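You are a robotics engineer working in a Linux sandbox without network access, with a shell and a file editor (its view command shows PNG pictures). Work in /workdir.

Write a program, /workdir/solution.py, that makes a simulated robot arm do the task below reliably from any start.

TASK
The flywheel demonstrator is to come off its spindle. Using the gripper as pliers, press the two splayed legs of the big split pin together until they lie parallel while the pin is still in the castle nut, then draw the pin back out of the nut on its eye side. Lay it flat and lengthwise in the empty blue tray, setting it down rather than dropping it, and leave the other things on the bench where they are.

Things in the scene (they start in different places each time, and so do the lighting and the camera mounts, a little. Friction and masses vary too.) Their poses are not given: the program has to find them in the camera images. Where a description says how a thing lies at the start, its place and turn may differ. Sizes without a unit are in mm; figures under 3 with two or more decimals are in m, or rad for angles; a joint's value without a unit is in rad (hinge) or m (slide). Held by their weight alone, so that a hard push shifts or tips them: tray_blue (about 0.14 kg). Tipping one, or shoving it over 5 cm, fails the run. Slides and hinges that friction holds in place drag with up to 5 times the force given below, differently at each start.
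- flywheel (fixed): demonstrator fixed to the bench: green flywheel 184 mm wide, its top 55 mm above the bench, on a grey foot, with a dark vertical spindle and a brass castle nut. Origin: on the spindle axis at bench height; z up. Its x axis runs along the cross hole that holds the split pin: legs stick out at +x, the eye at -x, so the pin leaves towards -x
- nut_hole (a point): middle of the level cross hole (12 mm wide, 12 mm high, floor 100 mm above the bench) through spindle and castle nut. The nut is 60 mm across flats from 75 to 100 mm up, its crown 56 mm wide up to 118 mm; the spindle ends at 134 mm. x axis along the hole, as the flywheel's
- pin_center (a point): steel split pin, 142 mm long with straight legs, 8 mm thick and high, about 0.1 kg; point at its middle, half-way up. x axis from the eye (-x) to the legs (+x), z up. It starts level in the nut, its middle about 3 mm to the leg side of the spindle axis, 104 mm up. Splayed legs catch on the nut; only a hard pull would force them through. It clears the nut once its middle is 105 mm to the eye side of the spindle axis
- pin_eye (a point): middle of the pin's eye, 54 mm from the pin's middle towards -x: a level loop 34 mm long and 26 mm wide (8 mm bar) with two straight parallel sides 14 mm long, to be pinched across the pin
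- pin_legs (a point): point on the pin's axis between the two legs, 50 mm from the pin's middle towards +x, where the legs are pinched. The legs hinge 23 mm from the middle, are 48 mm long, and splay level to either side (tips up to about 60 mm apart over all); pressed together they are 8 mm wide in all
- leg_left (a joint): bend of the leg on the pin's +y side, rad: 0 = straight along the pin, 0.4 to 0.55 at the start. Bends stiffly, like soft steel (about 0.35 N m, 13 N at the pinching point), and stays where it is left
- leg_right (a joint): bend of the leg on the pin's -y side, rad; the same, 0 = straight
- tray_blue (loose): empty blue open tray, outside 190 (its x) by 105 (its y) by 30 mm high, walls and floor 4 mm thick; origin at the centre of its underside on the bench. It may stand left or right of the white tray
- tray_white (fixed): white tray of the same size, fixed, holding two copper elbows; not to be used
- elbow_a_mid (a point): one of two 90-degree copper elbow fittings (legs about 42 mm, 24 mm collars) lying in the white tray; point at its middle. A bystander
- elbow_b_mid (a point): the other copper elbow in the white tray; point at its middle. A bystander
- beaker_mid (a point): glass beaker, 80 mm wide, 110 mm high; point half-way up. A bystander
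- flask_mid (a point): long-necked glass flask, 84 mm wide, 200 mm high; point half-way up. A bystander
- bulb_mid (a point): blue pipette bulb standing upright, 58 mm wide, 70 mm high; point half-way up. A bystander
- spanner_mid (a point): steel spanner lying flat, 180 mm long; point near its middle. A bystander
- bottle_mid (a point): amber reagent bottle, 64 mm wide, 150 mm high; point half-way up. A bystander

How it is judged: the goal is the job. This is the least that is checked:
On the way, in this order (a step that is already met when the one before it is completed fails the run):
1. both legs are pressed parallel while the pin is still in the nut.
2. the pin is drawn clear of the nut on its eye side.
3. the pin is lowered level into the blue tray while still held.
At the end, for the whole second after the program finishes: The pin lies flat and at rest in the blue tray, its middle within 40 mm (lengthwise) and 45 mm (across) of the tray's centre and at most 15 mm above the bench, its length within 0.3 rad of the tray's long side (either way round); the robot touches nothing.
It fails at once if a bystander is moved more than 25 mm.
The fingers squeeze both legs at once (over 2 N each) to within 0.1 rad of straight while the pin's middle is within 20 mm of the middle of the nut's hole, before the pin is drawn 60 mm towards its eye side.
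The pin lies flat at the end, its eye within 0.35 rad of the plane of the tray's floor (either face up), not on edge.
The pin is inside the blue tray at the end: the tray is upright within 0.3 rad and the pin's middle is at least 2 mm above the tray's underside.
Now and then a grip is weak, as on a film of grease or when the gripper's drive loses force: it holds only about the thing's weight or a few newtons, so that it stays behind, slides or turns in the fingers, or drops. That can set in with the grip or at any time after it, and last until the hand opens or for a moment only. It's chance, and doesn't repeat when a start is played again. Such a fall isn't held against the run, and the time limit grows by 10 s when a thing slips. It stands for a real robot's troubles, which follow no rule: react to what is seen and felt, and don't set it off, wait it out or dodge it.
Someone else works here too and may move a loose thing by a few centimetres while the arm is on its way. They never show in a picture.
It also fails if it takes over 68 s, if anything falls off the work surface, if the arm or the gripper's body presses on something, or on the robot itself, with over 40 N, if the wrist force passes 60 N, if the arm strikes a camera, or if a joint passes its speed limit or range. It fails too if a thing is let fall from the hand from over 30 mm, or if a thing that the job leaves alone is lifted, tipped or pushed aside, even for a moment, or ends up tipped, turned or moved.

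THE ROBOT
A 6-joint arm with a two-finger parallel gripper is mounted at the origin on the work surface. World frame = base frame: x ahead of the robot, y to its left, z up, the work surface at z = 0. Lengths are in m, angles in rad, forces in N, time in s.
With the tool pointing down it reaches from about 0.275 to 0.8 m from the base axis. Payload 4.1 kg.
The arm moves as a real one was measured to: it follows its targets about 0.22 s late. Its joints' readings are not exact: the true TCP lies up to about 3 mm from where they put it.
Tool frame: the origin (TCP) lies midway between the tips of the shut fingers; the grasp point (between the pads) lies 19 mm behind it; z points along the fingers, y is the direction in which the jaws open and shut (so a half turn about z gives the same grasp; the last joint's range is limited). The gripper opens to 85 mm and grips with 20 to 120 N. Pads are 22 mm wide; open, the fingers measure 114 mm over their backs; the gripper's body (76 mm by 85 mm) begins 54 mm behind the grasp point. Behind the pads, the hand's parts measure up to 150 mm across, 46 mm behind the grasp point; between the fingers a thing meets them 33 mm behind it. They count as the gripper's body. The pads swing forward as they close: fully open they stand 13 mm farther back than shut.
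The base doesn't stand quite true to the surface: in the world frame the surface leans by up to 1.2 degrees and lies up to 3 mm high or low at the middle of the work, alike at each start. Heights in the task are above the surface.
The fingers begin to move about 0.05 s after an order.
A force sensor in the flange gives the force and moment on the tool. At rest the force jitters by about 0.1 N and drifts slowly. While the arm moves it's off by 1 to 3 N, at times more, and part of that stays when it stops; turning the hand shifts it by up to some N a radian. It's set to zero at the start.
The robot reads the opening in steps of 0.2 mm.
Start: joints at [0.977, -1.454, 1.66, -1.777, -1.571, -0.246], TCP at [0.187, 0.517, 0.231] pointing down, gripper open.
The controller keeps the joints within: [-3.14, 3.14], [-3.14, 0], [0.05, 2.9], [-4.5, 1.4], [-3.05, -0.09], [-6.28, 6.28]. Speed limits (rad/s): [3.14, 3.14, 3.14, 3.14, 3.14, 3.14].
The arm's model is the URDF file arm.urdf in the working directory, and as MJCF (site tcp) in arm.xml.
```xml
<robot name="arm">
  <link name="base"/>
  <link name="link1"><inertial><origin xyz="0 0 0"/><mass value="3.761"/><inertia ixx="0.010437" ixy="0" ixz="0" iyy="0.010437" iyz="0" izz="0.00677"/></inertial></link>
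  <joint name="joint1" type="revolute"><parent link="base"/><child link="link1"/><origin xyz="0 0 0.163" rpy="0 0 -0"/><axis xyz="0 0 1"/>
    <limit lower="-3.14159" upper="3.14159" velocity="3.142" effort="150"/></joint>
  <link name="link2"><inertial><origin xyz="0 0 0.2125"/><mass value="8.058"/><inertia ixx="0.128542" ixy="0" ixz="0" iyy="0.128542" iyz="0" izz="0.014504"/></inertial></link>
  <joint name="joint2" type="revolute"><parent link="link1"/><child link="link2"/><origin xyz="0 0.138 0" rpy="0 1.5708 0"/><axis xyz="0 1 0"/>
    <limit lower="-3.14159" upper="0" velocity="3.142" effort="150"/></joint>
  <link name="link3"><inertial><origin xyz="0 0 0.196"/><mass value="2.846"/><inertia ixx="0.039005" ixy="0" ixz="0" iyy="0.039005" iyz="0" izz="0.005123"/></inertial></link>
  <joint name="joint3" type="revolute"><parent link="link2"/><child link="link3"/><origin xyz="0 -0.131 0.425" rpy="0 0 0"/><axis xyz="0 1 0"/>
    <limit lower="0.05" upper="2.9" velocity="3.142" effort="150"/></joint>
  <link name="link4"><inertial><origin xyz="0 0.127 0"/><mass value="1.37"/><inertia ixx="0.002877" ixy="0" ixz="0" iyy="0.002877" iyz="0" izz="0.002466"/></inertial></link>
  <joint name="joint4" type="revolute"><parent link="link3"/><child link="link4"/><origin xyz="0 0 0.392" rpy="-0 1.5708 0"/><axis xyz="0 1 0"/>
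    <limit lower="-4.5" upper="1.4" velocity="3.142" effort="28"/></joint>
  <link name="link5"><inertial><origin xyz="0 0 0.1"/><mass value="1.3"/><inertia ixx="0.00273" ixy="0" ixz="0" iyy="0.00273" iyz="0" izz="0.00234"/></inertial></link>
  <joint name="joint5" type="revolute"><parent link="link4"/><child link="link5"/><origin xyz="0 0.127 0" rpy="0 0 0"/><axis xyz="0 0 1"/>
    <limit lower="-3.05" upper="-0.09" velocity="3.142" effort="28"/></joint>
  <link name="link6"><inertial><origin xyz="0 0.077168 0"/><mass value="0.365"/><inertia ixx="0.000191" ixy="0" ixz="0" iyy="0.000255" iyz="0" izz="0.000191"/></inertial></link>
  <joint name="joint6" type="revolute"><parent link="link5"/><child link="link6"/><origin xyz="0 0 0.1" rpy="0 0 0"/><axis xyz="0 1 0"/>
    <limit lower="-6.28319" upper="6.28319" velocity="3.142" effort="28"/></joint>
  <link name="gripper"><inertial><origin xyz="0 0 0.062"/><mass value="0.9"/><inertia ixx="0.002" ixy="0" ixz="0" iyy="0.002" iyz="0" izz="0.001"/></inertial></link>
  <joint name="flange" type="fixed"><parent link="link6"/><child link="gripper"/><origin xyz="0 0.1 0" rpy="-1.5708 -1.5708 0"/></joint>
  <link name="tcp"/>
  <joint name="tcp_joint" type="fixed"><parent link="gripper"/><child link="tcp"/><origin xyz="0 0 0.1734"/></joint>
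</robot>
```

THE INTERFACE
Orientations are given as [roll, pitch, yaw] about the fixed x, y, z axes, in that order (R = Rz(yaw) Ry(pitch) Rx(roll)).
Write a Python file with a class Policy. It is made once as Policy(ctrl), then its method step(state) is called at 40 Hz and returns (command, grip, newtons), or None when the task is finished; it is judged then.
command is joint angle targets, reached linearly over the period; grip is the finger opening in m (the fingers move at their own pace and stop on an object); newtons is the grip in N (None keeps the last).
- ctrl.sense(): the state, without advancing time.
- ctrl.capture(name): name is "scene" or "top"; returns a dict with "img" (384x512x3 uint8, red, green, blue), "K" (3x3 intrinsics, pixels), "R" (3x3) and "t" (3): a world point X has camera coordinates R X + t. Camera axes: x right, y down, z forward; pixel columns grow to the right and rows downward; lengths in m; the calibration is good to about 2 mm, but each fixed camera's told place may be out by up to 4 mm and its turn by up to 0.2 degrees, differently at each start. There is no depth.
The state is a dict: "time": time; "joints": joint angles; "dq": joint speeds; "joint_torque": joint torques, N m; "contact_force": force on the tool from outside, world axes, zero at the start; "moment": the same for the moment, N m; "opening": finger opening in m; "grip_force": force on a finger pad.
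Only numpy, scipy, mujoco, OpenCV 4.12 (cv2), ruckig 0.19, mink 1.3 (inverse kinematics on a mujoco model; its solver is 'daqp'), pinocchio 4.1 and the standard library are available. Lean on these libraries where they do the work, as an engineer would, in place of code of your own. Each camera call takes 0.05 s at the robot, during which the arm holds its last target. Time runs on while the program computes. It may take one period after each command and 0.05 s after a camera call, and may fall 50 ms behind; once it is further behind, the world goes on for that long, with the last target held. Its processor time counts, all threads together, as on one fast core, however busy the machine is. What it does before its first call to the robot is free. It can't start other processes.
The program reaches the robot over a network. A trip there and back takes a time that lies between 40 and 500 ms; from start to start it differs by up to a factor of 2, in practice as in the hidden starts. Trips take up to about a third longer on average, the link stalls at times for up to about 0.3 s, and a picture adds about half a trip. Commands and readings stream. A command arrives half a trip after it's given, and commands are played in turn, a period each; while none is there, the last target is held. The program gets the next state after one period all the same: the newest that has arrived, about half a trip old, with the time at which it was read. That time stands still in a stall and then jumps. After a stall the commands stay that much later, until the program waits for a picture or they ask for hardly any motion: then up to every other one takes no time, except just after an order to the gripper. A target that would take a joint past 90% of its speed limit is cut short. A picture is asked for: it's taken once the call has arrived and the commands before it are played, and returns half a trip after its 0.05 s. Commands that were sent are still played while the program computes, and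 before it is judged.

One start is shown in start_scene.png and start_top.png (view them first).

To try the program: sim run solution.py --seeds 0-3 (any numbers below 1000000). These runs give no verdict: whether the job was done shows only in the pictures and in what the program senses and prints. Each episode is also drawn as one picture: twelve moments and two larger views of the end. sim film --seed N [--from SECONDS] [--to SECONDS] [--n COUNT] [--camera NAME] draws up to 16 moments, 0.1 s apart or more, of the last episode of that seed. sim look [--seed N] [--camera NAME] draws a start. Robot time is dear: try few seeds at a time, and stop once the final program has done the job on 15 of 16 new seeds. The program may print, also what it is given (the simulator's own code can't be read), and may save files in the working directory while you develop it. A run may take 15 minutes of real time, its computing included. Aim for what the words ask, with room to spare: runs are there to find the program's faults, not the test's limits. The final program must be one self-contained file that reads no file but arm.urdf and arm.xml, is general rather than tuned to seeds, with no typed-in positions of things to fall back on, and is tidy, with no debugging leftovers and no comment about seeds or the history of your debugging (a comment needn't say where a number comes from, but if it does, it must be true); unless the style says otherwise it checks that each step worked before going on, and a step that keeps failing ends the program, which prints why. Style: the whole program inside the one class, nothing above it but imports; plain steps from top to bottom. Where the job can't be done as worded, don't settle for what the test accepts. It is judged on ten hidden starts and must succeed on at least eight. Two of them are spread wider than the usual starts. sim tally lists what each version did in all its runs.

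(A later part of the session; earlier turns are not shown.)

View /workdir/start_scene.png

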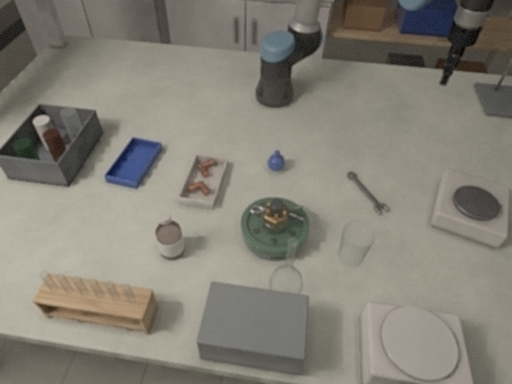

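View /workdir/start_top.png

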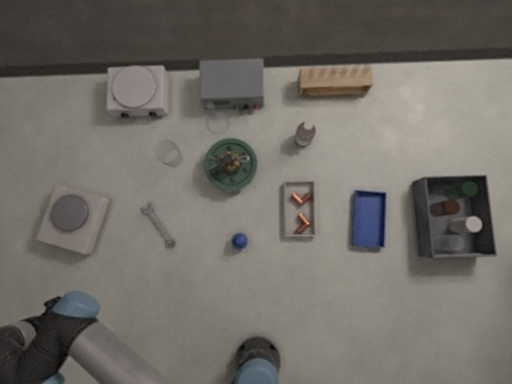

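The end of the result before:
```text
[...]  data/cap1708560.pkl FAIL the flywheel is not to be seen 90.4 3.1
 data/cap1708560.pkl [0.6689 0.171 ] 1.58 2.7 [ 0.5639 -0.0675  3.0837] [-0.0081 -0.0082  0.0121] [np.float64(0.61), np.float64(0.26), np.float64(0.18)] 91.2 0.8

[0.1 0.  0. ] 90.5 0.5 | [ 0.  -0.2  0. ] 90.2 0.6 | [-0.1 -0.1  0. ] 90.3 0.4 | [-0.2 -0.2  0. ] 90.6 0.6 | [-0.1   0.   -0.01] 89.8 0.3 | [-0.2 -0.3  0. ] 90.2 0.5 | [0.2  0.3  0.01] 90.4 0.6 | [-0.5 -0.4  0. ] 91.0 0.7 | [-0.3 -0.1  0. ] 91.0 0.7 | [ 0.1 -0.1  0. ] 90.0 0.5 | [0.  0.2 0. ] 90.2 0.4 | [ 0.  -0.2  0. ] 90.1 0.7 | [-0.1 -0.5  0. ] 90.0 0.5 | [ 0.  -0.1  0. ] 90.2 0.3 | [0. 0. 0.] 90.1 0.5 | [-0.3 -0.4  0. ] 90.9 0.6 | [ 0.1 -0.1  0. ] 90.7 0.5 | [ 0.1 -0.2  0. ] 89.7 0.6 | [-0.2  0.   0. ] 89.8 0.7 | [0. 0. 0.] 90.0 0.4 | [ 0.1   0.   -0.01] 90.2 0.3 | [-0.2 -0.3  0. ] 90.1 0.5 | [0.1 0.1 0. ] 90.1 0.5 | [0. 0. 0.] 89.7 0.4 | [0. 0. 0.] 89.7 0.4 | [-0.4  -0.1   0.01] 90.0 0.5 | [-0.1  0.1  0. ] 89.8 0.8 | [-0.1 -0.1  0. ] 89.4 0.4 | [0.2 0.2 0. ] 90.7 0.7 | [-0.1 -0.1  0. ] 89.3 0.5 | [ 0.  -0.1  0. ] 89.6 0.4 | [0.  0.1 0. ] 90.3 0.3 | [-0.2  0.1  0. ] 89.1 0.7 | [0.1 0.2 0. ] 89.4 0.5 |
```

```bash
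cd /workdir && cat solution.py && sim run solution.py --seeds 105
```

```text
import cv2
import mink
import mujoco
import numpy as np
import ruckig
from scipy.ndimage import gaussian_filter1d, map_coordinates, maximum_filter1d
from scipy.optimize import least_squares, minimize


class Policy:
    """Presses a split pin's legs together, draws it from its nut and lays it in the blue tray.

    The steps are generators that yield one command a period. A hand pose is
    [x, y, z, yaw, pitch] of the fingertips; a pin pose is [x, y, z, yaw, rise] of the pin's
    middle, with yaw pointing to the legs and rise their angle above level.
    """

    DT = 0.025
    TIME_LIMIT = 68.0
    TRAVEL_Z = 0.22          # fingertips clear the tallest bystander
    GIVE = 0.00007           # a fingertip contact yields about this far per newton
    LEAN = 0.021             # greatest slope of the bench

    WHEEL_RADIUS, WHEEL_TOP, WHEEL_UNDERSIDE = 0.092, 0.055, 0.030
    SPINDLE_RADIUS, SPINDLE_TOP = 0.020, 0.134
    NUT_RADIUS, CROWN_TOP = 0.030, 0.118
    PIN_Z, PLAY = 0.104, 0.004          # pin's axis on the hole's floor; room above the pin
    EYE, BALANCE, LEGS = -0.054, -0.009, 0.052    # places along the pin, from its middle
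    EASED, CLEAR = -0.040, -0.116       # pin's middle from the spindle: for the regrip; drawn out
    BITE = 0.0045                       # fingertips reach this far below the pin's axis
    TRAY = (0.190, 0.105, 0.030)
    TRAY_FLOOR = 0.004

    class Stop(Exception):
        """A step keeps failing."""

    def __init__(self, ctrl):
        cv2.setNumThreads(1)
        self.ctrl = ctrl
        model = mujoco.MjModel.from_xml_path("arm.xml")
        self.target = mink.Configuration(model)
        self.measured = mink.Configuration(model)
        self.task = mink.FrameTask("tcp", "site", position_cost=1.0, orientation_cost=1.0)
        self.grip, self.newtons = 0.085, 20.0
        self.shift = {"top": np.zeros(3), "scene": np.zeros(3)}
        self.plan = self.run()

    def step(self, state):
        self.state = state
        try:
            return next(self.plan, None)
        except self.Stop as why:
            print(f"Stopped at {state['time']:.1f} s: {why}")
            return None

    # ------------------------------------------------------------------ the job

    def run(self):
        self.target.update(self.state["joints"])
        self.home = self.pose = self.hand()
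        self.survey()
        yield from self.feel_spindle()
        yield from self.press_legs()
        pin = yield from self.ease_out()
        for attempt in range(4):
            if self.in_nut:
                held = yield from self.draw_out(pin)
            else:
                held = yield from self.pick_up(pin, opening=0.016 if attempt == 2 else 0.024)
            laid = held and (yield from self.lay_in_tray())
            if laid and not self.in_nut and not self.eye_flat:
                yield from self.tip_flat(self.pose[:2] + self.held_middle * self.axes(self.pose[3])[0, :2])
            yield from self.rise()
            if laid and self.time_left() < 8:
                print("The pin was set down in the tray; no time is left to look at it.")
                return
            stayed = self.in_nut and not held
            pin = yield from self.look((-0.090, self.pin_middle + 0.008) if stayed else None)
            if laid and self.lies_in_tray(pin) and not self.eye_flat and self.time_left() > 16:
                yield from self.travel(self.over_tray(self.TRAVEL_Z))
                yield from self.tip_flat(pin[:2])
                pin = yield from self.look(None)
            if laid and self.lies_in_tray(pin):
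                print("The pin lies in the blue tray" + ("." if self.eye_flat else ", but may be on edge."))
                return
            if laid and self.time_left() < 21:
                raise self.Stop("the pin seems to lie askew, and no time is left to lay it again")
            print("The pin is not laid yet; taking it again.")
        raise self.Stop("the pin could not be laid in the tray")

    def time_left(self):
        return self.TIME_LIMIT - self.state["time"]

    def survey(self):
        """Finds the flywheel, the pin and the tray, and keeps the pictures to compare with."""
        top, scene = self.picture("top", 2), self.picture("scene")
        self.origin = np.append(self.find_wheel(top), 0.0)
        pin = self.find_splayed_pin(top)
        self.yaw = pin[3]
        self.pin_middle = self.from_nut(pin[:3])[0]
        self.find_tray(top, scene)
        self.background = {view["name"]: self.without_pin(view, pin) for view in (top, scene)}

    def feel_spindle(self):
        """Touches the spindle's top and sides: the cameras are coarser than the hole's play."""
        seen = self.origin.copy()
        self.grip = 0.0
        yield from self.travel(self.at_nut(0, self.TRAVEL_Z, turn=-np.pi / 2))
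        yield from self.move(self.at_nut(0, self.SPINDLE_TOP + 0.010, turn=-np.pi / 2))
        yield from self.settle()
        height = yield from self.touch_down(self.SPINDLE_TOP - 0.012)
        if height is None:
            raise self.Stop("the spindle is not where it was seen")
        self.origin[2] = height - self.SPINDLE_TOP
        yield from self.move(self.at_nut(0, self.SPINDLE_TOP + 0.004, turn=-np.pi / 2))
        for turn, opening in ((-np.pi / 2, 0.064), (0.0, 0.062)):
            yield from self.open(opening)
            yield from self.move(self.at_nut(0, self.CROWN_TOP + 0.002, turn=turn))
            yield from self.settle()
            across = self.axes(self.pose[3])[1]
            axis = yield from self.pinch_spindle(across)
            self.origin += across * ((axis - self.origin) @ across)
        self.shift = {"top": self.origin - seen, "scene": self.origin * [0, 0, 1]}
        self.tray[:2] += self.shift["top"][:2]
        self.tray_start = self.tray[:2].copy()
        self.bench_points = [self.origin]

    def pinch_spindle(self, across):
        """Closes until a finger meets the spindle; returns a point of its middle plane."""
        zero = yield from self.tare()
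        for _ in self.periods(5.0):
            push = (self.state["contact_force"] - zero) @ across
            if abs(push) > 4 or self.state["grip_force"] > 4:
                gap = max(self.state["opening"] / 2 - self.SPINDLE_RADIUS + 0.0002, 0.0)
                return self.hand()[:3] + np.sign(push) * gap * across
            self.grip = max(self.state["opening"] - 0.0028, 0.0)
            yield self.command()
        raise self.Stop("the fingers did not meet the spindle")

    def press_legs(self):
        """Squeezes the legs until the fingers are no farther apart than the pin is thick."""
        along, tips = self.pin_middle + self.LEGS, self.PIN_Z - 0.012
        yield from self.open(0.072)
        yield from self.move(self.at_nut(along, self.CROWN_TOP + 0.002))
        self.newtons = 100
        for _ in range(3):
            yield from self.move(self.at_nut(along, tips))
            yield from self.settle()
            for self.grip in np.linspace(0.058, 0.005, 45):
                swing = self.setback(0.050) - self.setback(min(self.grip + 0.003, 0.050))
                yield self.command(self.at_nut(along, tips + swing))
            parallel = yield from self.until(
                lambda: self.state["opening"] < 0.0075 and self.state["grip_force"] > 10, 1.5, steady=0.2)
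            yield from self.open(0.066)
            if parallel:
                yield from self.move(self.at_nut(along, self.CROWN_TOP + 0.004))
                return
            print("The legs are not together yet; pressing again.")
        raise self.Stop("the legs could not be pressed together")

    def ease_out(self):
        """Draws the pin by its eye until its balance point is outside the nut; returns its pose."""
        tips = self.PIN_Z - 0.007
        for _ in range(3):
            eye = min(self.pin_middle + self.EYE, -self.NUT_RADIUS - 0.020)
            yield from self.travel(self.at_nut(eye, self.pose[2] - self.origin[2]))
            yield from self.open(0.044)
            yield from self.move(self.at_nut(eye, tips))
            yield from self.settle()
            stroke = self.EASED - self.pin_middle
            first, drawn = (self.at_nut(eye + way, tips + 0.001) for way in (max(stroke, -0.005), stroke))
            followed = ((yield from self.take(0.018, 0.029, first))
                        and (yield from self.move(drawn, speed=0.04, limit=15, unless=self.weak)))
            yield from self.settle()
            innermost = self.EASED if followed and not self.weak() else self.pin_middle
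            yield from self.open(0.044)
            pin = yield from self.look((self.EASED - 0.014, innermost + 0.008))
            if not self.in_nut or self.pin_middle < self.EASED + 0.005:
                return pin
            print("The pin stayed behind; drawing it again.")
        raise self.Stop("the pin does not come out of the nut")

    def draw_out(self, pin):
        """Takes the pin at its balance point and draws it clear. Tells whether it is held."""
        along, droop = min(self.pin_middle + self.BALANCE, -self.NUT_RADIUS - 0.017), pin[4]
        tips = self.PIN_Z + (along + self.NUT_RADIUS) * droop - self.BITE
        level = self.PIN_Z + self.PLAY / 2 - self.BITE
        self.held_middle = self.pin_middle - along
        grasp, out = self.at_nut(along, tips, pitch=-droop), self.at_nut(self.CLEAR - self.held_middle, level)
        can_regrip = lambda: self.weak() and self.from_nut(self.hand()[:3])[0] - self.BALANCE > -0.065
        self.grip = 0.030
        yield from self.travel(self.at_nut(along, self.TRAVEL_Z, pitch=-droop))
        yield from self.move(grasp)
        yield from self.settle()
        if (yield from self.take(0.003, 0.010, self.at_nut(along, level))):
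            if (yield from self.move(out, speed=0.05, limit=15, unless=can_regrip)):
                yield from self.settle(0.005)
                return self.holding()
            print("The grip weakened or the pin caught; giving it back to the nut.")
            yield from self.move(grasp, speed=0.05)
            yield from self.settle()
        yield from self.open(0.030)
        return False

    def pick_up(self, pin, opening):
        """Takes a fallen pin, feeling its way down past any rim. Tells whether it is held."""
        point = self.on_pin(pin, np.array([[self.free_place, 0.0]]))[0]
        yaw = self.nearest_turn(pin[3])
        sense = round(np.cos(yaw - pin[3]))
        pose = lambda z: np.array([point[0], point[1], z, yaw, -sense * np.clip(pin[4], -0.5, 0.5)])
        from_spindle = np.linalg.norm(point[:2] - self.origin[:2])
        if from_spindle < self.NUT_RADIUS + 0.022:
            raise self.Stop("the pin lies too close to the nut for the fingers")
        by_wheel = from_spindle < self.WHEEL_RADIUS + 0.030
        rim = self.origin[2] + (self.WHEEL_TOP if by_wheel else self.TRAY[2])
        self.held_middle = -sense * self.free_place
        self.grip = opening
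        yield from self.travel(pose(self.TRAVEL_Z))
        yield from self.move(pose(max(point[2], rim) + 0.007))
        yield from self.settle(0.0015)
        support = yield from self.touch_down(point[2] - 0.014, pace=0.0039)
        if support is not None:
            yield from self.move(pose(support + 0.0006))
            if pin[4] == 0 and abs(support - point[2]) < 0.014 and not by_wheel:
                self.bench_points.append(pose(support - self.TRAY_FLOOR * self.inside_tray(pin))[:3])
        yield from self.settle(0.0004)
        held = yield from self.take(0.003, 0.014, pose(self.pose[2] + 0.005))
        if not held:
            yield from self.open(opening)
        return held

    def lay_in_tray(self):
        """Carries the pin over and lets go once it rests on the tray's floor. Tells if it did."""
        distance = lambda point: np.linalg.norm(point[:2] - self.tray[:2])
        known = min(self.bench_points, key=distance)
        floor, doubt = known[2] + self.TRAY_FLOOR, 0.004 + self.LEAN * distance(known)
        if distance(self.pose) > 0.060:
            yield from self.rise()
            if not self.holding():
                return False
            yield from self.travel(self.over_tray(self.TRAVEL_Z))
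        else:
            yield from self.rise(floor + 0.070)
        for _ in range(3):
            if not self.holding():
                return False
            yield from self.move(self.over_tray(floor + 0.070))
            self.follow_tray(self.picture("scene"))
            yield from self.move(self.over_tray(floor + 0.045))
            if not self.holding():
                return False
            if (yield from self.move(self.over_tray(floor + doubt), speed=0.04, limit=12)):
                break
            print("The pin met something above the tray's floor; trying again.")
        else:
            raise self.Stop("the way down into the tray is blocked")
        yield from self.settle()
        if not self.holding():
            return False
        self.floor = yield from self.touch_down(floor - doubt - 0.003, force=8)
        if self.floor is None:
            raise self.Stop("the tray's floor was not felt")
        yield from self.settle(0.0002)
        laid = self.holding()
        yield from self.open(0.022)
        return laid

    def tip_flat(self, middle):
        """Brushes across both ends of the laid pin: that fells an upright eye and misses a flat one."""
        yaw = self.nearest_turn(self.tray[2])
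        along, across = self.axes(yaw)[:2, :2]
        pose = lambda end, side, z: np.append(middle + end * self.EYE * along + side * across, [z, yaw, 0.0])
        over, brush = self.floor + 0.036, self.floor + 0.016
        yield from self.rise(over)
        yield from self.move(pose(1, -0.019, over))
        self.grip = 0.0
        yield from self.settle(0.002)
        for end, side in ((1, -0.019), (1, 0.019), (-1, 0.019), (-1, -0.019)):
            if not (yield from self.move(pose(end, side, brush), speed=0.1, limit=10)):
                break

    def look(self, nut_span):
        """Takes the arm out of the cameras' way, finds tray and pin; returns the pin's pose.

        nut_span bounds the pin's middle along the hole, or is None if it has left the nut.
        """
        yield from self.rise()
        yield from self.travel(self.home)
        for _ in range(2):
            top, scene = self.picture("top"), self.picture("scene")
            for view in (top, scene):
                view["steel"] = self.pin_evidence(view)
            pin = self.find_pin_in_nut(top, scene, nut_span) if nut_span else None
            self.in_nut = pin is not None
            self.find_tray(top, scene)
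            if pin is None:
                pin = self.find_loose_pin(top, scene)
            if pin is not None:
                self.eye_flat = pin[4] == 0 and self.eye_width(top, scene, pin) > 0.35
                self.free_place = self.room_for_fingers(top, pin)
                return pin
< truncated lines 302-540 >
...sianBlur(view["img"], (0, 0), 0.7))
        greenness = np.clip((green - (red + blue) / 2) / (green + 0.05), 0, 0.15)
        centre = self.unproject(view, [cv2.minMaxLoc(cv2.blur(greenness, (45, 45)))[3]], self.WHEEL_TOP)[0]
        turn = np.linspace(0, 2 * np.pi, 90, endpoint=False)
        spokes = np.c_[np.cos(turn), np.sin(turn), 0 * turn][:, None]
        for span, colour_weight in ((0.030, 30), (0.012, 10), (0.007, 4)):
            radii = self.WHEEL_RADIUS + np.arange(-span, span, 0.0005)[:, None]
            pixels = self.project(view, np.append(centre, self.WHEEL_TOP) + spokes * radii)
            outside = np.log(red + 0.05) - colour_weight * greenness
            edge = gaussian_filter1d(self.sample(outside, pixels), 3, order=1, mode="nearest")
            rim = pixels[np.arange(len(turn)), edge.argmax(axis=1)]
            upper = self.unproject(view, rim, self.WHEEL_TOP)
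            side = self.unproject(view, rim, self.WHEEL_UNDERSIDE) - upper

            def misfit(circle):
                share = np.clip(((circle[:2] - upper) * side).sum(1) / (side * side).sum(1), 0, 1)
                return np.linalg.norm(upper + share[:, None] * side - circle[:2], axis=1) - circle[2]

            fit = least_squares(misfit, [*centre, self.WHEEL_RADIUS], loss="cauchy", f_scale=0.001)
            centre = fit.x[:2]
        if abs(fit.x[2] - self.WHEEL_RADIUS) > 0.008 or np.median(abs(fit.fun)) > 0.003:
            raise self.Stop("the flywheel is not to be seen")
        return centre

    def find_splayed_pin(self, view):
        """Pose of the pin at the start: a thin bright outline on the green wheel."""
        steel = np.sqrt(view["img"][..., [0, 2]].mean(axis=2))
        ridge = np.tanh(cv2.morphologyEx(steel, cv2.MORPH_TOPHAT, np.ones((5, 5))) / 0.2)
        ridge = cv2.GaussianBlur(ridge, (0, 0), 0.5)
        bend = 0.475

        def score(p):
            outline = self.on_pin(np.array([p[0], p[1], self.PIN_Z, p[2], 0.0]), self.splayed_outline(*p[3:]))
            return self.sample(ridge, self.project(view, outline)).mean() - 1.25 * ((p[3:] - bend) ** 2).sum()

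        guesses = [np.append(self.origin[:2] + 0.003 * self.axes(yaw)[0, :2], [yaw, bend, bend])
                   for yaw in self.home[3] + np.arange(-np.pi, np.pi, 0.04)]
        best, value = self.climb(score, max(guesses, key=score), [0.002, 0.002, 0.04, 0.04, 0.04])
        if value < 0.3:
            raise self.Stop("the pin is not to be seen in the nut")
        return np.array([best[0], best[1], self.PIN_Z, best[2], 0.0])

    @staticmethod
    def blueness(view):
        red, green, blue = cv2.split(view["img"])
        return np.clip((blue - (red + green) / 2) / (blue + 0.05), 0, 0.5)

    def find_tray(self, top, scene):
        """Sets the tray's [x, y, yaw] from above, and notes where the scene camera puts it."""
        mask = (self.blueness(top) > 0.22).astype(np.uint8)
        boxes = [cv2.minAreaRect(np.float32(self.unproject(top, blob[:, 0], self.origin[2] + 0.02)))
                 for blob in cv2.findContours(mask, cv2.RETR_EXTERNAL, cv2.CHAIN_APPROX_NONE)[0]
                 if cv2.contourArea(blob) > 300]
        error = lambda box: abs(max(box[1]) - self.TRAY[0]) + abs(min(box[1]) - self.TRAY[1])
        box = min(boxes, key=error, default=None)
        if box is None or error(box) > 0.12:
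            raise self.Stop("the blue tray is not to be seen")
        centre, size, angle = box
        self.tray = self.fit_tray(top, np.append(centre, np.radians(angle + 90 * (size[1] > size[0]))))
        self.tray_parallax = self.fit_tray(scene, self.tray) - self.tray

    def follow_tray(self, scene):
        """Finds the tray again, as it may have been moved, while the arm hides it from above."""
        self.tray = self.fit_tray(scene, self.tray + self.tray_parallax) - self.tray_parallax

    def fit_tray(self, view, guess):
        """The tray's pose within some centimetres of a guess, from the edges of its blue outline."""
        blue = cv2.GaussianBlur(self.blueness(view), (0, 0), 0.8)
        length, width, height = self.TRAY
        box = np.array([[x * length, y * width, z] for x in (-0.5, 0.5) for y in (-0.5, 0.5) for z in (0, height)])
        corners = lambda p: self.project(view, box @ self.axes(p[2]) + [p[0], p[1], self.origin[2]])
        hull = cv2.convexHull(np.float32(corners(guess)), returnPoints=False)[:, 0]
        shares = np.linspace(0.05, 0.95, 24)[:, None, None]

        def contrast(pose, gap):
            start = corners(pose)[hull]
            edges = np.roll(start, -1, axis=0) - start
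            lengths = np.linalg.norm(edges, axis=1)
            points, out = start + shares * edges, edges[:, ::-1] * [gap, -gap] / lengths[:, None]
            inside, outside = self.sample(blue, np.stack([points - out, points + out]))
            return (inside - outside).mean(axis=0) @ lengths / lengths.sum()

        offsets = np.linspace(-0.06, 0.06, 9)
        pose = max((guess + [x, y, 0] for x in offsets for y in offsets), key=lambda p: contrast(p, 4))
        for gap in (3, 1.5):
            pose, value = self.climb(lambda p: contrast(p, gap), pose, [0.005, 0.005, 0.06])
        return pose if value > 0.05 else guess

    def region(self, view, points):
        """Mask of the pixels within the outline of some world points."""
        hull = cv2.convexHull(np.int32(self.project(view, points).round()))
        return cv2.fillConvexPoly(np.zeros(view["img"].shape[:2], np.uint8), hull, 1) > 0

    def without_pin(self, view, pin):
        """A start picture with the pin's bright eye wiped out, and a mask of the wheel's face."""
        eye = self.region(view, self.on_pin(pin, self.eye_loop(0.018)))
        wiped = cv2.morphologyEx(view["img"], cv2.MORPH_OPEN, np.ones((9, 9)))
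        turn = np.linspace(0, 2 * np.pi, 40)
        rim = (self.WHEEL_RADIUS - 0.004) * np.c_[np.cos(turn), np.sin(turn), 0 * turn]
        wheel = self.region(view, self.origin + rim + [0, 0, self.WHEEL_TOP])
        return dict(img=np.where(eye[..., None], wiped, view["img"]), wheel=wheel)

    def pin_evidence(self, view):
        """From 0 to 1, where the pin may be: what is new since the start and not copper.

        On the dark wheel only brightening counts; by the tray, which may move, only what is thin.
        """
        start = self.background[view["name"]]
        change = view["img"] - start["img"]
        evidence = np.where(start["wheel"], np.clip(change[..., 0], 0, None), np.abs(change).max(axis=2))
        fine = lambda image: image - np.float32(cv2.medianBlur(cv2.convertScaleAbs(image, alpha=150), 13)) / 150
        detail, blueness = fine(view["img"]), self.blueness(view)
        thin = np.abs(detail).max(axis=2)
        blue, was_blue = (cv2.blur(image, (5, 5)) > 0.1 for image in (blueness, self.blueness(start)))
        by_tray = cv2.dilate(np.uint8(blue != was_blue), np.ones((9, 9))) > 0
        evidence[by_tray] = np.minimum(evidence, thin)[by_tray]
        evidence[was_blue] = thin[was_blue]
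        evidence[blue] = np.maximum(detail[..., 0], -fine(blueness)).clip(0)[blue]
        copper = np.maximum(*(v["img"][..., 0] - 1.35 * v["img"][..., 1] for v in (view, start))) > 0.02
        evidence[cv2.dilate(np.uint8(copper), np.ones((3, 3))) > 0] = 0
        return cv2.GaussianBlur(np.tanh(evidence / 0.15), (0, 0), 0.6)

    def pin_template(self):
        """Points on and beside the straight pin, and their weights."""
        line = np.c_[np.linspace(-0.034, 0.070, 24), np.zeros(24)]
        beside = np.vstack([line[3:] + [0, 0.011], line[3:] - [0, 0.011]])
        round_eye = self.eye_loop(0.020)
        round_eye = round_eye[round_eye[:, 0] < self.EYE + 0.016]
        parts = ((self.eye_loop(0.009), 0.5), (line, 0.5), (round_eye, -0.4), (beside, -0.4),
                 (np.array([[0.077, 0.0], [0.082, 0.0]]), -0.06))
        return (np.vstack([points for points, _ in parts]),
                np.concatenate([np.full(len(points), weight / len(points)) for points, weight in parts]))

    def match(self, view, pins, template):
        points, weights = template
        return self.sample(view["steel"], self.project(view, self.on_pin(pins, points))) @ weights

    def find_pin_in_nut(self, top, scene, span):
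        """The pin's pose if it is in the nut; this also lines the scene camera up with the other."""
        millimetres = lambda *spans: np.mgrid[tuple(slice(*span) for span in spans)] / 1000
        along, across = millimetres((-190, 55), (-43, 44))
        to_eye = np.abs(np.hypot(np.clip(np.abs(along - self.EYE) - 0.004, 0, None), across) - 0.009)
        to_shank = np.hypot(np.clip(self.EYE + 0.013 - along, 0, None), across)
        drawing = np.float32(np.exp(-(np.minimum(to_eye, to_shank) / 0.005) ** 2))
        along, across = millimetres((-175, -34), (-28, 29))
        height = self.PIN_Z + (along + self.NUT_RADIUS) * self.droop(self.EASED)
        strip = self.origin + np.stack([along, across, height], axis=-1) @ self.axes(self.yaw)
        maps = []
        for view in (top, scene):
            seen = self.sample(view["steel"], self.project(view, strip))
            strength = min(np.percentile(seen, 97) / 0.8, 1.0)
            maps.append(strength * cv2.matchTemplate(drawing, seen, cv2.TM_CCOEFF_NORMED))
        above, aside = maps
        middles, offsets = (0.015 - np.arange(size) / 1000 for size in above.shape)
        scores = (above.max(axis=1) + maximum_filter1d(aside.max(axis=1), 9)) / 2
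        row = np.where((span[0] < middles) & (middles < span[1]), scores, 0).argmax()
        if scores[row] < 0.48:
            return None
        if min(above[row].max(), aside[row].max()) > 0.5:
            error = offsets[aside[row].argmax()] - offsets[above[row].argmax()]
            self.shift["scene"] = self.shift["scene"] - error * self.axes(self.yaw)[1]
        self.pin_middle = middle = middles[row]
        droop = self.droop(middle)
        return self.at_nut(middle, self.PIN_Z + (middle + self.NUT_RADIUS) * droop, pitch=droop)

    def find_loose_pin(self, top, scene):
        """The pose of a pin lying anywhere round the flywheel and the tray, or None.

        The top camera gives its line of sight and the scene camera its height on that line. Across
        the line between the cameras, their disagreement is left free, so as not to read as height.
        """
        template = self.pin_template()
        bench, lens = self.origin[2] + 0.004, self.camera_place(top)
        sideways = np.cross(self.camera_place(scene) - lens, [0, 0, 1])
        errors = np.outer(np.linspace(-0.009, 0.009, 7), [*sideways / np.linalg.norm(sideways), 0, 0])
        at_height = lambda point, z: lens + (point - lens) * (z - lens[2]) / (point[2] - lens[2])

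        def score(pins):
            aloft = np.abs(pins[..., 2] - bench) + 0.05 * np.abs(pins[..., 4])
            sunk = np.clip(bench - 0.006 - pins[..., 2] + 0.065 * np.abs(np.sin(pins[..., 4])), 0, None)
            side_view = self.match(scene, pins[..., None, :] + errors, template).max(axis=-1)
            return (self.match(top, pins, template) + side_view) / 2 - 0.7 * aloft - 15 * sunk

        found = []
        for point, yaw in self.pin_candidates(top, template):
            pins = np.array([[*at_height(point, z), yaw, rise]
                             for z in bench + np.arange(0.0, 0.075, 0.007) for rise in np.linspace(-0.72, 0.72, 13)
                             if z - 0.06 * abs(np.sin(rise)) > bench - 0.010])
            scores = score(pins)
            found.append((scores.max(), pins[scores.argmax()]))
        found.sort(key=lambda item: -item[0])
        fits = [self.climb(score, pin, [0.003, 0.003, 0.004, 0.04, 0.05]) for _, pin in found[:2]]
        pin, value = max(fits, key=lambda fit: fit[1])
        if value < 0.22:
            return None
        smooth = dict(top, steel=cv2.GaussianBlur(top["steel"], (0, 0), 0.8))
        lying = lambda p: np.array([p[0], p[1], bench, p[2], 0.0])
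        flat = lying(self.climb(lambda p: self.match(smooth, lying(p), template),
                                [*at_height(pin[:3], bench)[:2], pin[3]], [0.004, 0.004, 0.03])[0])
        low = pin[2] < bench + 0.010 and abs(pin[4]) < 0.13
        return flat if low or self.inside_tray(flat) else pin

    def eye_width(self, top, scene, pin):
        """From 0 to 1, how plainly both sides of the eye show; they don't if it stands on edge."""
        sides = self.on_pin(pin, np.array([[self.EYE + x, y] for y in (-0.010, 0.010) for x in (-0.005, 0, 0.005)]))
        return max(self.sample(view["steel"], self.project(view, sides)).reshape(2, 3).mean(axis=1).min()
                   for view in (top, scene))

    def room_for_fingers(self, view, pin):
        """The place along the pin, near its balance point if may be, with plain floor on both sides."""
        places = self.BALANCE + np.array([0.0, -0.012, 0.015, 0.030, 0.045, 0.060])
        fingers = np.array([[x, side * y] for x in np.linspace(-0.018, 0.018, 7)
                            for y in (0.014, 0.020, 0.026, 0.032) for side in (-1, 1)])
        pixels = self.project(view, np.array([self.on_pin(pin, fingers + [place, 0]) for place in places]))
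        colours = np.stack([self.sample(channel, pixels) for channel in cv2.split(view["img"])], axis=-1)
        unlike_floor = np.abs(colours - np.median(colours, axis=(0, 1))).max(axis=-1)
        clutter = np.clip(unlike_floor - 0.18, 0, None).mean(axis=1)
        return places[np.argmin(clutter + 0.25 * np.abs(places - self.BALANCE))]

    def pin_candidates(self, view, template):
        """The places and yaws where a plan view of the bench looks most like the pin."""
        cell, half, z = 0.003, 28, self.origin[2] + 0.015
        ends = np.array([self.origin[:2], self.tray[:2]])
        xs, ys = (np.arange(low - 0.22, high + 0.22, cell) for low, high in zip(ends.min(0), ends.max(0)))
        grid = np.stack(np.meshgrid(xs, ys, [z], indexing="ij"), axis=-1)[:, :, 0]
        plan = self.sample(view["steel"], self.project(view, grid))
        peaks = []
        for yaw in np.arange(-np.pi, np.pi, np.pi / 36):
            cells = np.int32((template[0] @ self.axes(yaw)[:2, :2] / cell).round()) + half
            kernel = np.zeros((2 * half + 1, 2 * half + 1), np.float32)
            np.add.at(kernel, tuple(cells.T), template[1])
            _, value, _, (j, i) = cv2.minMaxLoc(cv2.filter2D(plan, -1, kernel, borderType=cv2.BORDER_CONSTANT))
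            peaks.append((value, grid[i, j], yaw))
        peaks.sort(key=lambda peak: -peak[0])
        return [peak[1:] for peak in peaks[:6]]
seed 105: ran (46.59 s, 0.51 s of it while the program computed)
  peaks (forces smoothed over 0.04 s; joint_speed as a share of its limit): {'wrist_N': 17.45, 'joint_speed': 0.8}; upsets: ['tray_blue was moved 29 mm at 22.8 s']
  printed:
    The grip is weak; gripping again.
    The pin lies in the blue tray.
seed 105 drawn, picture: /workdir/pics/film_106_105.png
1 run
```

View /workdir/pics/film_106_105.png

```bash
cd /workdir && sed -n 300,542p solution.py
```

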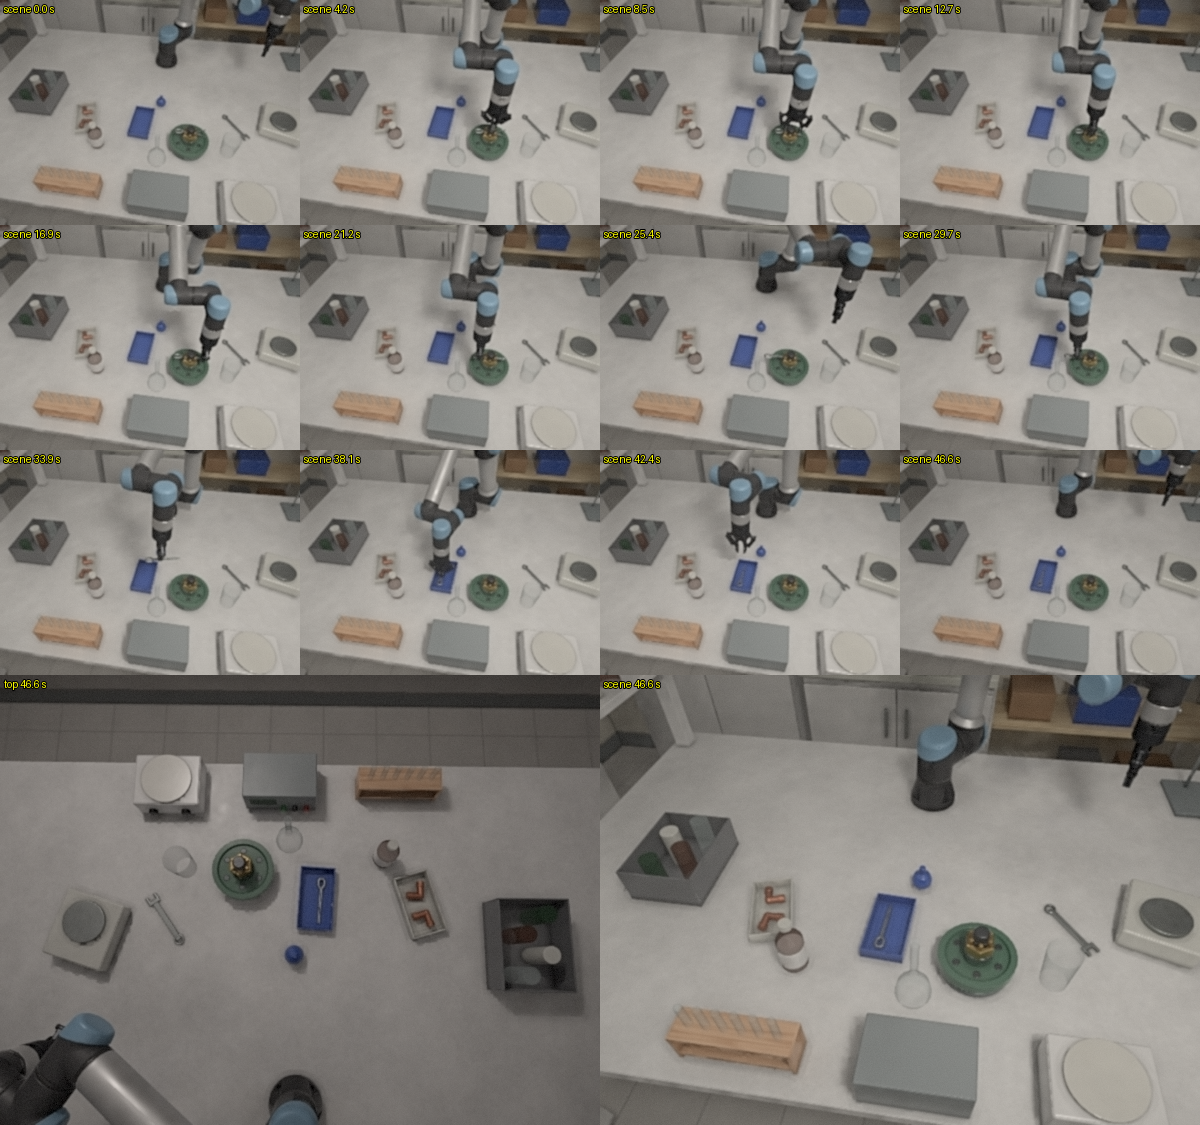

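```text
                self.free_place = self.room_for_fingers(top, pin)
                return pin
        raise self.Stop("the pin is not to be seen")

    def inside_tray(self, pin):
        ends = self.on_pin(pin, np.array([[-0.071, 0.0], [0.071, 0.0]]))[:, :2] - self.tray[:2]
        return bool((np.abs(ends @ self.axes(self.tray[2])[:2, :2].T) < np.divide(self.TRAY[:2], 2)).all())

    def lies_in_tray(self, pin):
        return self.inside_tray(pin) and abs(np.sin(pin[3] - self.tray[2])) < 0.22

    # ------------------------------------------------------------------ geometry

    @staticmethod
    def axes(yaw):
        """Rows: the x, y and z axes of an upright frame."""
        c, s = np.cos(yaw), np.sin(yaw)
        return np.array([[c, s, 0.0], [-s, c, 0.0], [0.0, 0.0, 1.0]])

    def at_nut(self, along, height, turn=0.0, pitch=0.0):
        """Hand pose over the line of the cross hole."""
        point = self.origin + np.array([along, 0.0, height]) @ self.axes(self.yaw)
        return np.append(point, [self.yaw + turn, pitch])

    def from_nut(self, point):
        return self.axes(self.yaw) @ (point - self.origin)

    def over_tray(self, z):
        """Hand pose that puts the held pin lengthwise over the tray's middle.

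        A moved tray may stand close to something tall, so the hand keeps a little to its old side.
        """
        yaw = self.nearest_turn(self.tray[2])
        along, across = self.axes(yaw)[:2, :2]
        aside = np.clip((self.tray_start - self.tray[:2]) @ across, -0.010, 0.010)
        return np.append(self.tray[:2] - self.held_middle * along + aside * across, [z, yaw, 0.0])

    def nearest_turn(self, yaw):
        return yaw + np.pi * round((self.pose[3] - yaw) / np.pi)

    def droop(self, middle):
        """Tilt of a pin that overhangs the nut's edge and props its legs under the hole's roof."""
        if middle + self.BALANCE > -self.NUT_RADIUS:
            return 0.0
        return self.PLAY / max(self.NUT_RADIUS + min(self.SPINDLE_RADIUS, middle + 0.071), 0.015)

    @staticmethod
    def setback(opening):
        """How far the pads stand behind their shut place, swinging on 57 mm links."""
        return 0.057 - np.sqrt(0.057 ** 2 - (opening / 2 - 0.005) ** 2)

    @staticmethod
    def on_pin(pin, points):
        """World places of (along, across) points of the pin, for one pose or an array of them."""
        x, y, z, yaw, rise = np.moveaxis(pin, -1, 0)[..., None]
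        along, across = points[:, 0] * np.cos(rise), points[:, 1]
        return np.stack([x + along * np.cos(yaw) - across * np.sin(yaw),
                         y + along * np.sin(yaw) + across * np.cos(yaw),
                         z + points[:, 0] * np.sin(rise)], axis=-1)

    def eye_loop(self, radius):
        turn = np.linspace(-np.pi / 2, np.pi / 2, 7)
        end = np.c_[0.004 + radius * np.cos(turn), radius * np.sin(turn)]
        return np.vstack([end, -end, [[0, radius], [0, -radius]]]) + [self.EYE, 0]

    def splayed_outline(self, left, right):
        reach = np.linspace(0.014, 0.046, 8)[:, None]
        legs = [[0.023, side * 0.002] + reach * [np.cos(bend), side * np.sin(bend)]
                for side, bend in ((1, left), (-1, right))]
        return np.vstack([self.eye_loop(0.009), *legs])

    # ------------------------------------------------------------------ motion

    def hand(self):
        """The measured hand pose."""
        self.measured.update(self.state["joints"])
        frame = self.measured.get_transform_frame_to_world("tcp", "site")
        angles = frame.rotation().as_rpy_radians()
        return np.append(frame.translation(), [angles.yaw, angles.pitch])

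    def command(self, pose=None):
        if pose is not None:
            self.pose = np.array(pose)
            turn = mink.SO3.from_rpy_radians(np.pi, self.pose[4], self.pose[3])
            self.task.set_target(mink.SE3.from_rotation_and_translation(turn, self.pose[:3]))
            for _ in range(2):
                change = mink.solve_ik(self.target, [self.task], 1.0, "daqp", damping=1e-9, limits=[])
                self.target.integrate_inplace(change, 1.0)
        return self.target.q, self.grip, self.newtons

    def periods(self, seconds):
        return range(round(seconds / self.DT))

    def profile(self, start, goal, speed, acceleration):
        """Jerk-limited points from start to goal, one a period."""
        planner = ruckig.Ruckig(5, self.DT)
        request, path = ruckig.InputParameter(5), ruckig.Trajectory(5)
        request.current_position, request.target_position = list(start), list(goal)
        request.max_velocity, request.max_acceleration = speed, acceleration
        request.max_jerk = [8 * a for a in acceleration]
        request.synchronization = ruckig.Synchronization.Phase
        planner.calculate(request, path)
        times = np.append(np.arange(self.DT, path.duration, self.DT), path.duration)
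        return [np.array(path.at_time(t)[0]) for t in times]

    def move(self, goal, speed=0.3, limit=np.inf, unless=lambda: False):
        """Straight move. It stops short and returns False at a force limit or on a condition."""
        zero = self.state["contact_force"].copy()
        for pose in self.profile(self.pose, goal, [speed] * 3 + [2.0, 0.5], [1.5] * 3 + [5.0, 2.0]):
            if np.linalg.norm(self.state["contact_force"] - zero) > limit or unless():
                yield from self.move(np.append(self.hand()[:3], self.pose[3:]))
                return False
            yield self.command(pose)
        return True

    def travel(self, goal):
        """Long move, swinging round the base."""
        polar = lambda p: [np.hypot(p[0], p[1]), np.arctan2(p[1], p[0]), *p[2:]]
        for radius, bearing, *rest in self.profile(polar(self.pose), polar(goal),
                                                   [0.4, 1.1, 0.3, 1.5, 0.8], [1.2, 2.6, 1.2, 4.0, 2.0]):
            yield self.command([radius * np.cos(bearing), radius * np.sin(bearing), *rest])

    def rise(self, z=TRAVEL_Z):
        yield from self.move([*self.pose[:2], max(self.pose[2], z), *self.pose[3:]])

    def until(self, condition, timeout, steady=0.0):
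        """Holds still until a condition has lasted a while; returns False if it never does."""
        since = None
        for _ in self.periods(timeout):
            if not condition():
                since = None
            elif since is None:
                since = self.state["time"]
            if since is not None and self.state["time"] >= since + steady:
                return True
            yield self.command()
        return False

    def settle(self, tolerance=0.0008):
        """Waits for the arm, which follows late, to reach its target."""
        yield from self.until(lambda: np.linalg.norm(self.hand()[:3] - self.pose[:3]) < tolerance
                              and np.abs(self.state["joints"] - self.target.q).max() < 10 * tolerance, 1.5)

    def tare(self):
        forces = []
        for _ in self.periods(0.1):
            yield self.command()
            forces.append(self.state["contact_force"])
        return np.mean(forces, axis=0)

    def touch_down(self, lowest, force=4, pace=0.0032):
        """Feels its way down; returns the height of contact, or None at the lowest height.

        The target keeps a small lead on the measured hand, which bounds the force however late
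        the readings come. The arm is stiffer near its base, so the lead is pace times the reach.
        """
        lead = pace * np.linalg.norm(self.pose[:2])
        zero = yield from self.tare()
        for _ in self.periods(20.0):
            z, push = self.hand()[2], (self.state["contact_force"] - zero)[2]
            if push > force:
                unloaded = z + min(push * self.GIVE, 0.001)
                yield self.command([*self.pose[:2], unloaded + 0.0003, *self.pose[3:]])
                return unloaded
            if z < lowest + 0.0005:
                break
            yield self.command([*self.pose[:2], max(z - lead, lowest), *self.pose[3:]])
        return None

    def open(self, width):
        self.grip = width
        yield from self.until(lambda: self.state["opening"] > width - 0.005 and self.state["grip_force"] < 1, 1.5)

    def take(self, least, most, first):
        """Grips something of the given width and makes a short first move with it.

        If the grip feels weak, it goes back and grips anew. Tells whether the hold is firm.
        """
        self.newtons, opening, grasp = 40, self.grip, self.pose
        fits = lambda: least < self.state["opening"] < most
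        for _ in range(3):
            for self.grip in np.append(np.arange(opening, least, -0.07 * self.DT), 0.0):
                yield self.command()
            if (yield from self.until(lambda: fits() and not self.weak(), 1.2, steady=0.15)):
                if (yield from self.move(first, speed=0.015, unless=self.weak)):
                    return True
            elif not fits():
                break
            print("The grip is weak; gripping again.")
            yield from self.move(grasp)
            yield from self.settle()
            yield from self.open(opening)
        return False

    def weak(self):
        return self.state["grip_force"] < 0.75 * self.newtons

    def holding(self):
        return self.state["opening"] > 0.002

    # ------------------------------------------------------------------ vision

    def picture(self, name, count=1):
        """Mean of some pictures, with the bench's colour scaled to one."""
        shots = [self.ctrl.capture(name) for _ in range(count)]
        image = np.mean([shot["img"] for shot in shots], axis=0, dtype=np.float32)
        image /= np.median(image[100:300:4, 100:400:4].reshape(-1, 3), axis=0)
        return dict(shots[0], img=image, name=name)

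    def project(self, view, points):
        rays = ((points - self.shift[view["name"]]) @ view["R"].T + view["t"]) @ view["K"].T
        return rays[..., :2] / rays[..., 2:]

    def camera_place(self, view):
        return self.shift[view["name"]] - view["R"].T @ view["t"]

    def unproject(self, view, pixels, z):
        """Where the rays of some pixels cross the level plane at z."""
        lens = self.camera_place(view)
        rays = np.c_[pixels, np.ones(len(pixels))] @ np.linalg.inv(view["K"]).T @ view["R"]
        return (lens + rays * (z - lens[2]) / rays[:, 2:])[:, :2]

    @staticmethod
    def sample(image, pixels):
        return map_coordinates(image, [pixels[..., 1], pixels[..., 0]], order=1)

    @staticmethod
    def climb(score, guess, steps):
        """The local best of a score near a guess, and its value."""
        guess, size = np.asarray(guess), len(guess)
        options = dict(initial_simplex=np.eye(size + 1, size), xatol=0.05, fatol=1e-3)
        fit = minimize(lambda d: -score(guess + d * steps), np.zeros(size),
                       method="Nelder-Mead", options=options)
        return guess + fit.x * steps, -fit.fun

    def find_wheel(self, view):
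        """Centre of the flywheel: the greenest patch, then a cylinder fitted to its rim.

        Colour tells the rim from shadow and glare; brightness then places it sharply.
        """
        red, green, blue = cv2.split(cv2.GaussianBlur(view["img"], (0, 0), 0.7))
        greenness = np.clip((green - (red + blue) / 2) / (green + 0.05), 0, 0.15)
        centre = self.unproject(view, [cv2.minMaxLoc(cv2.blur(greenness, (45, 45)))[3]], self.WHEEL_TOP)[0]
```

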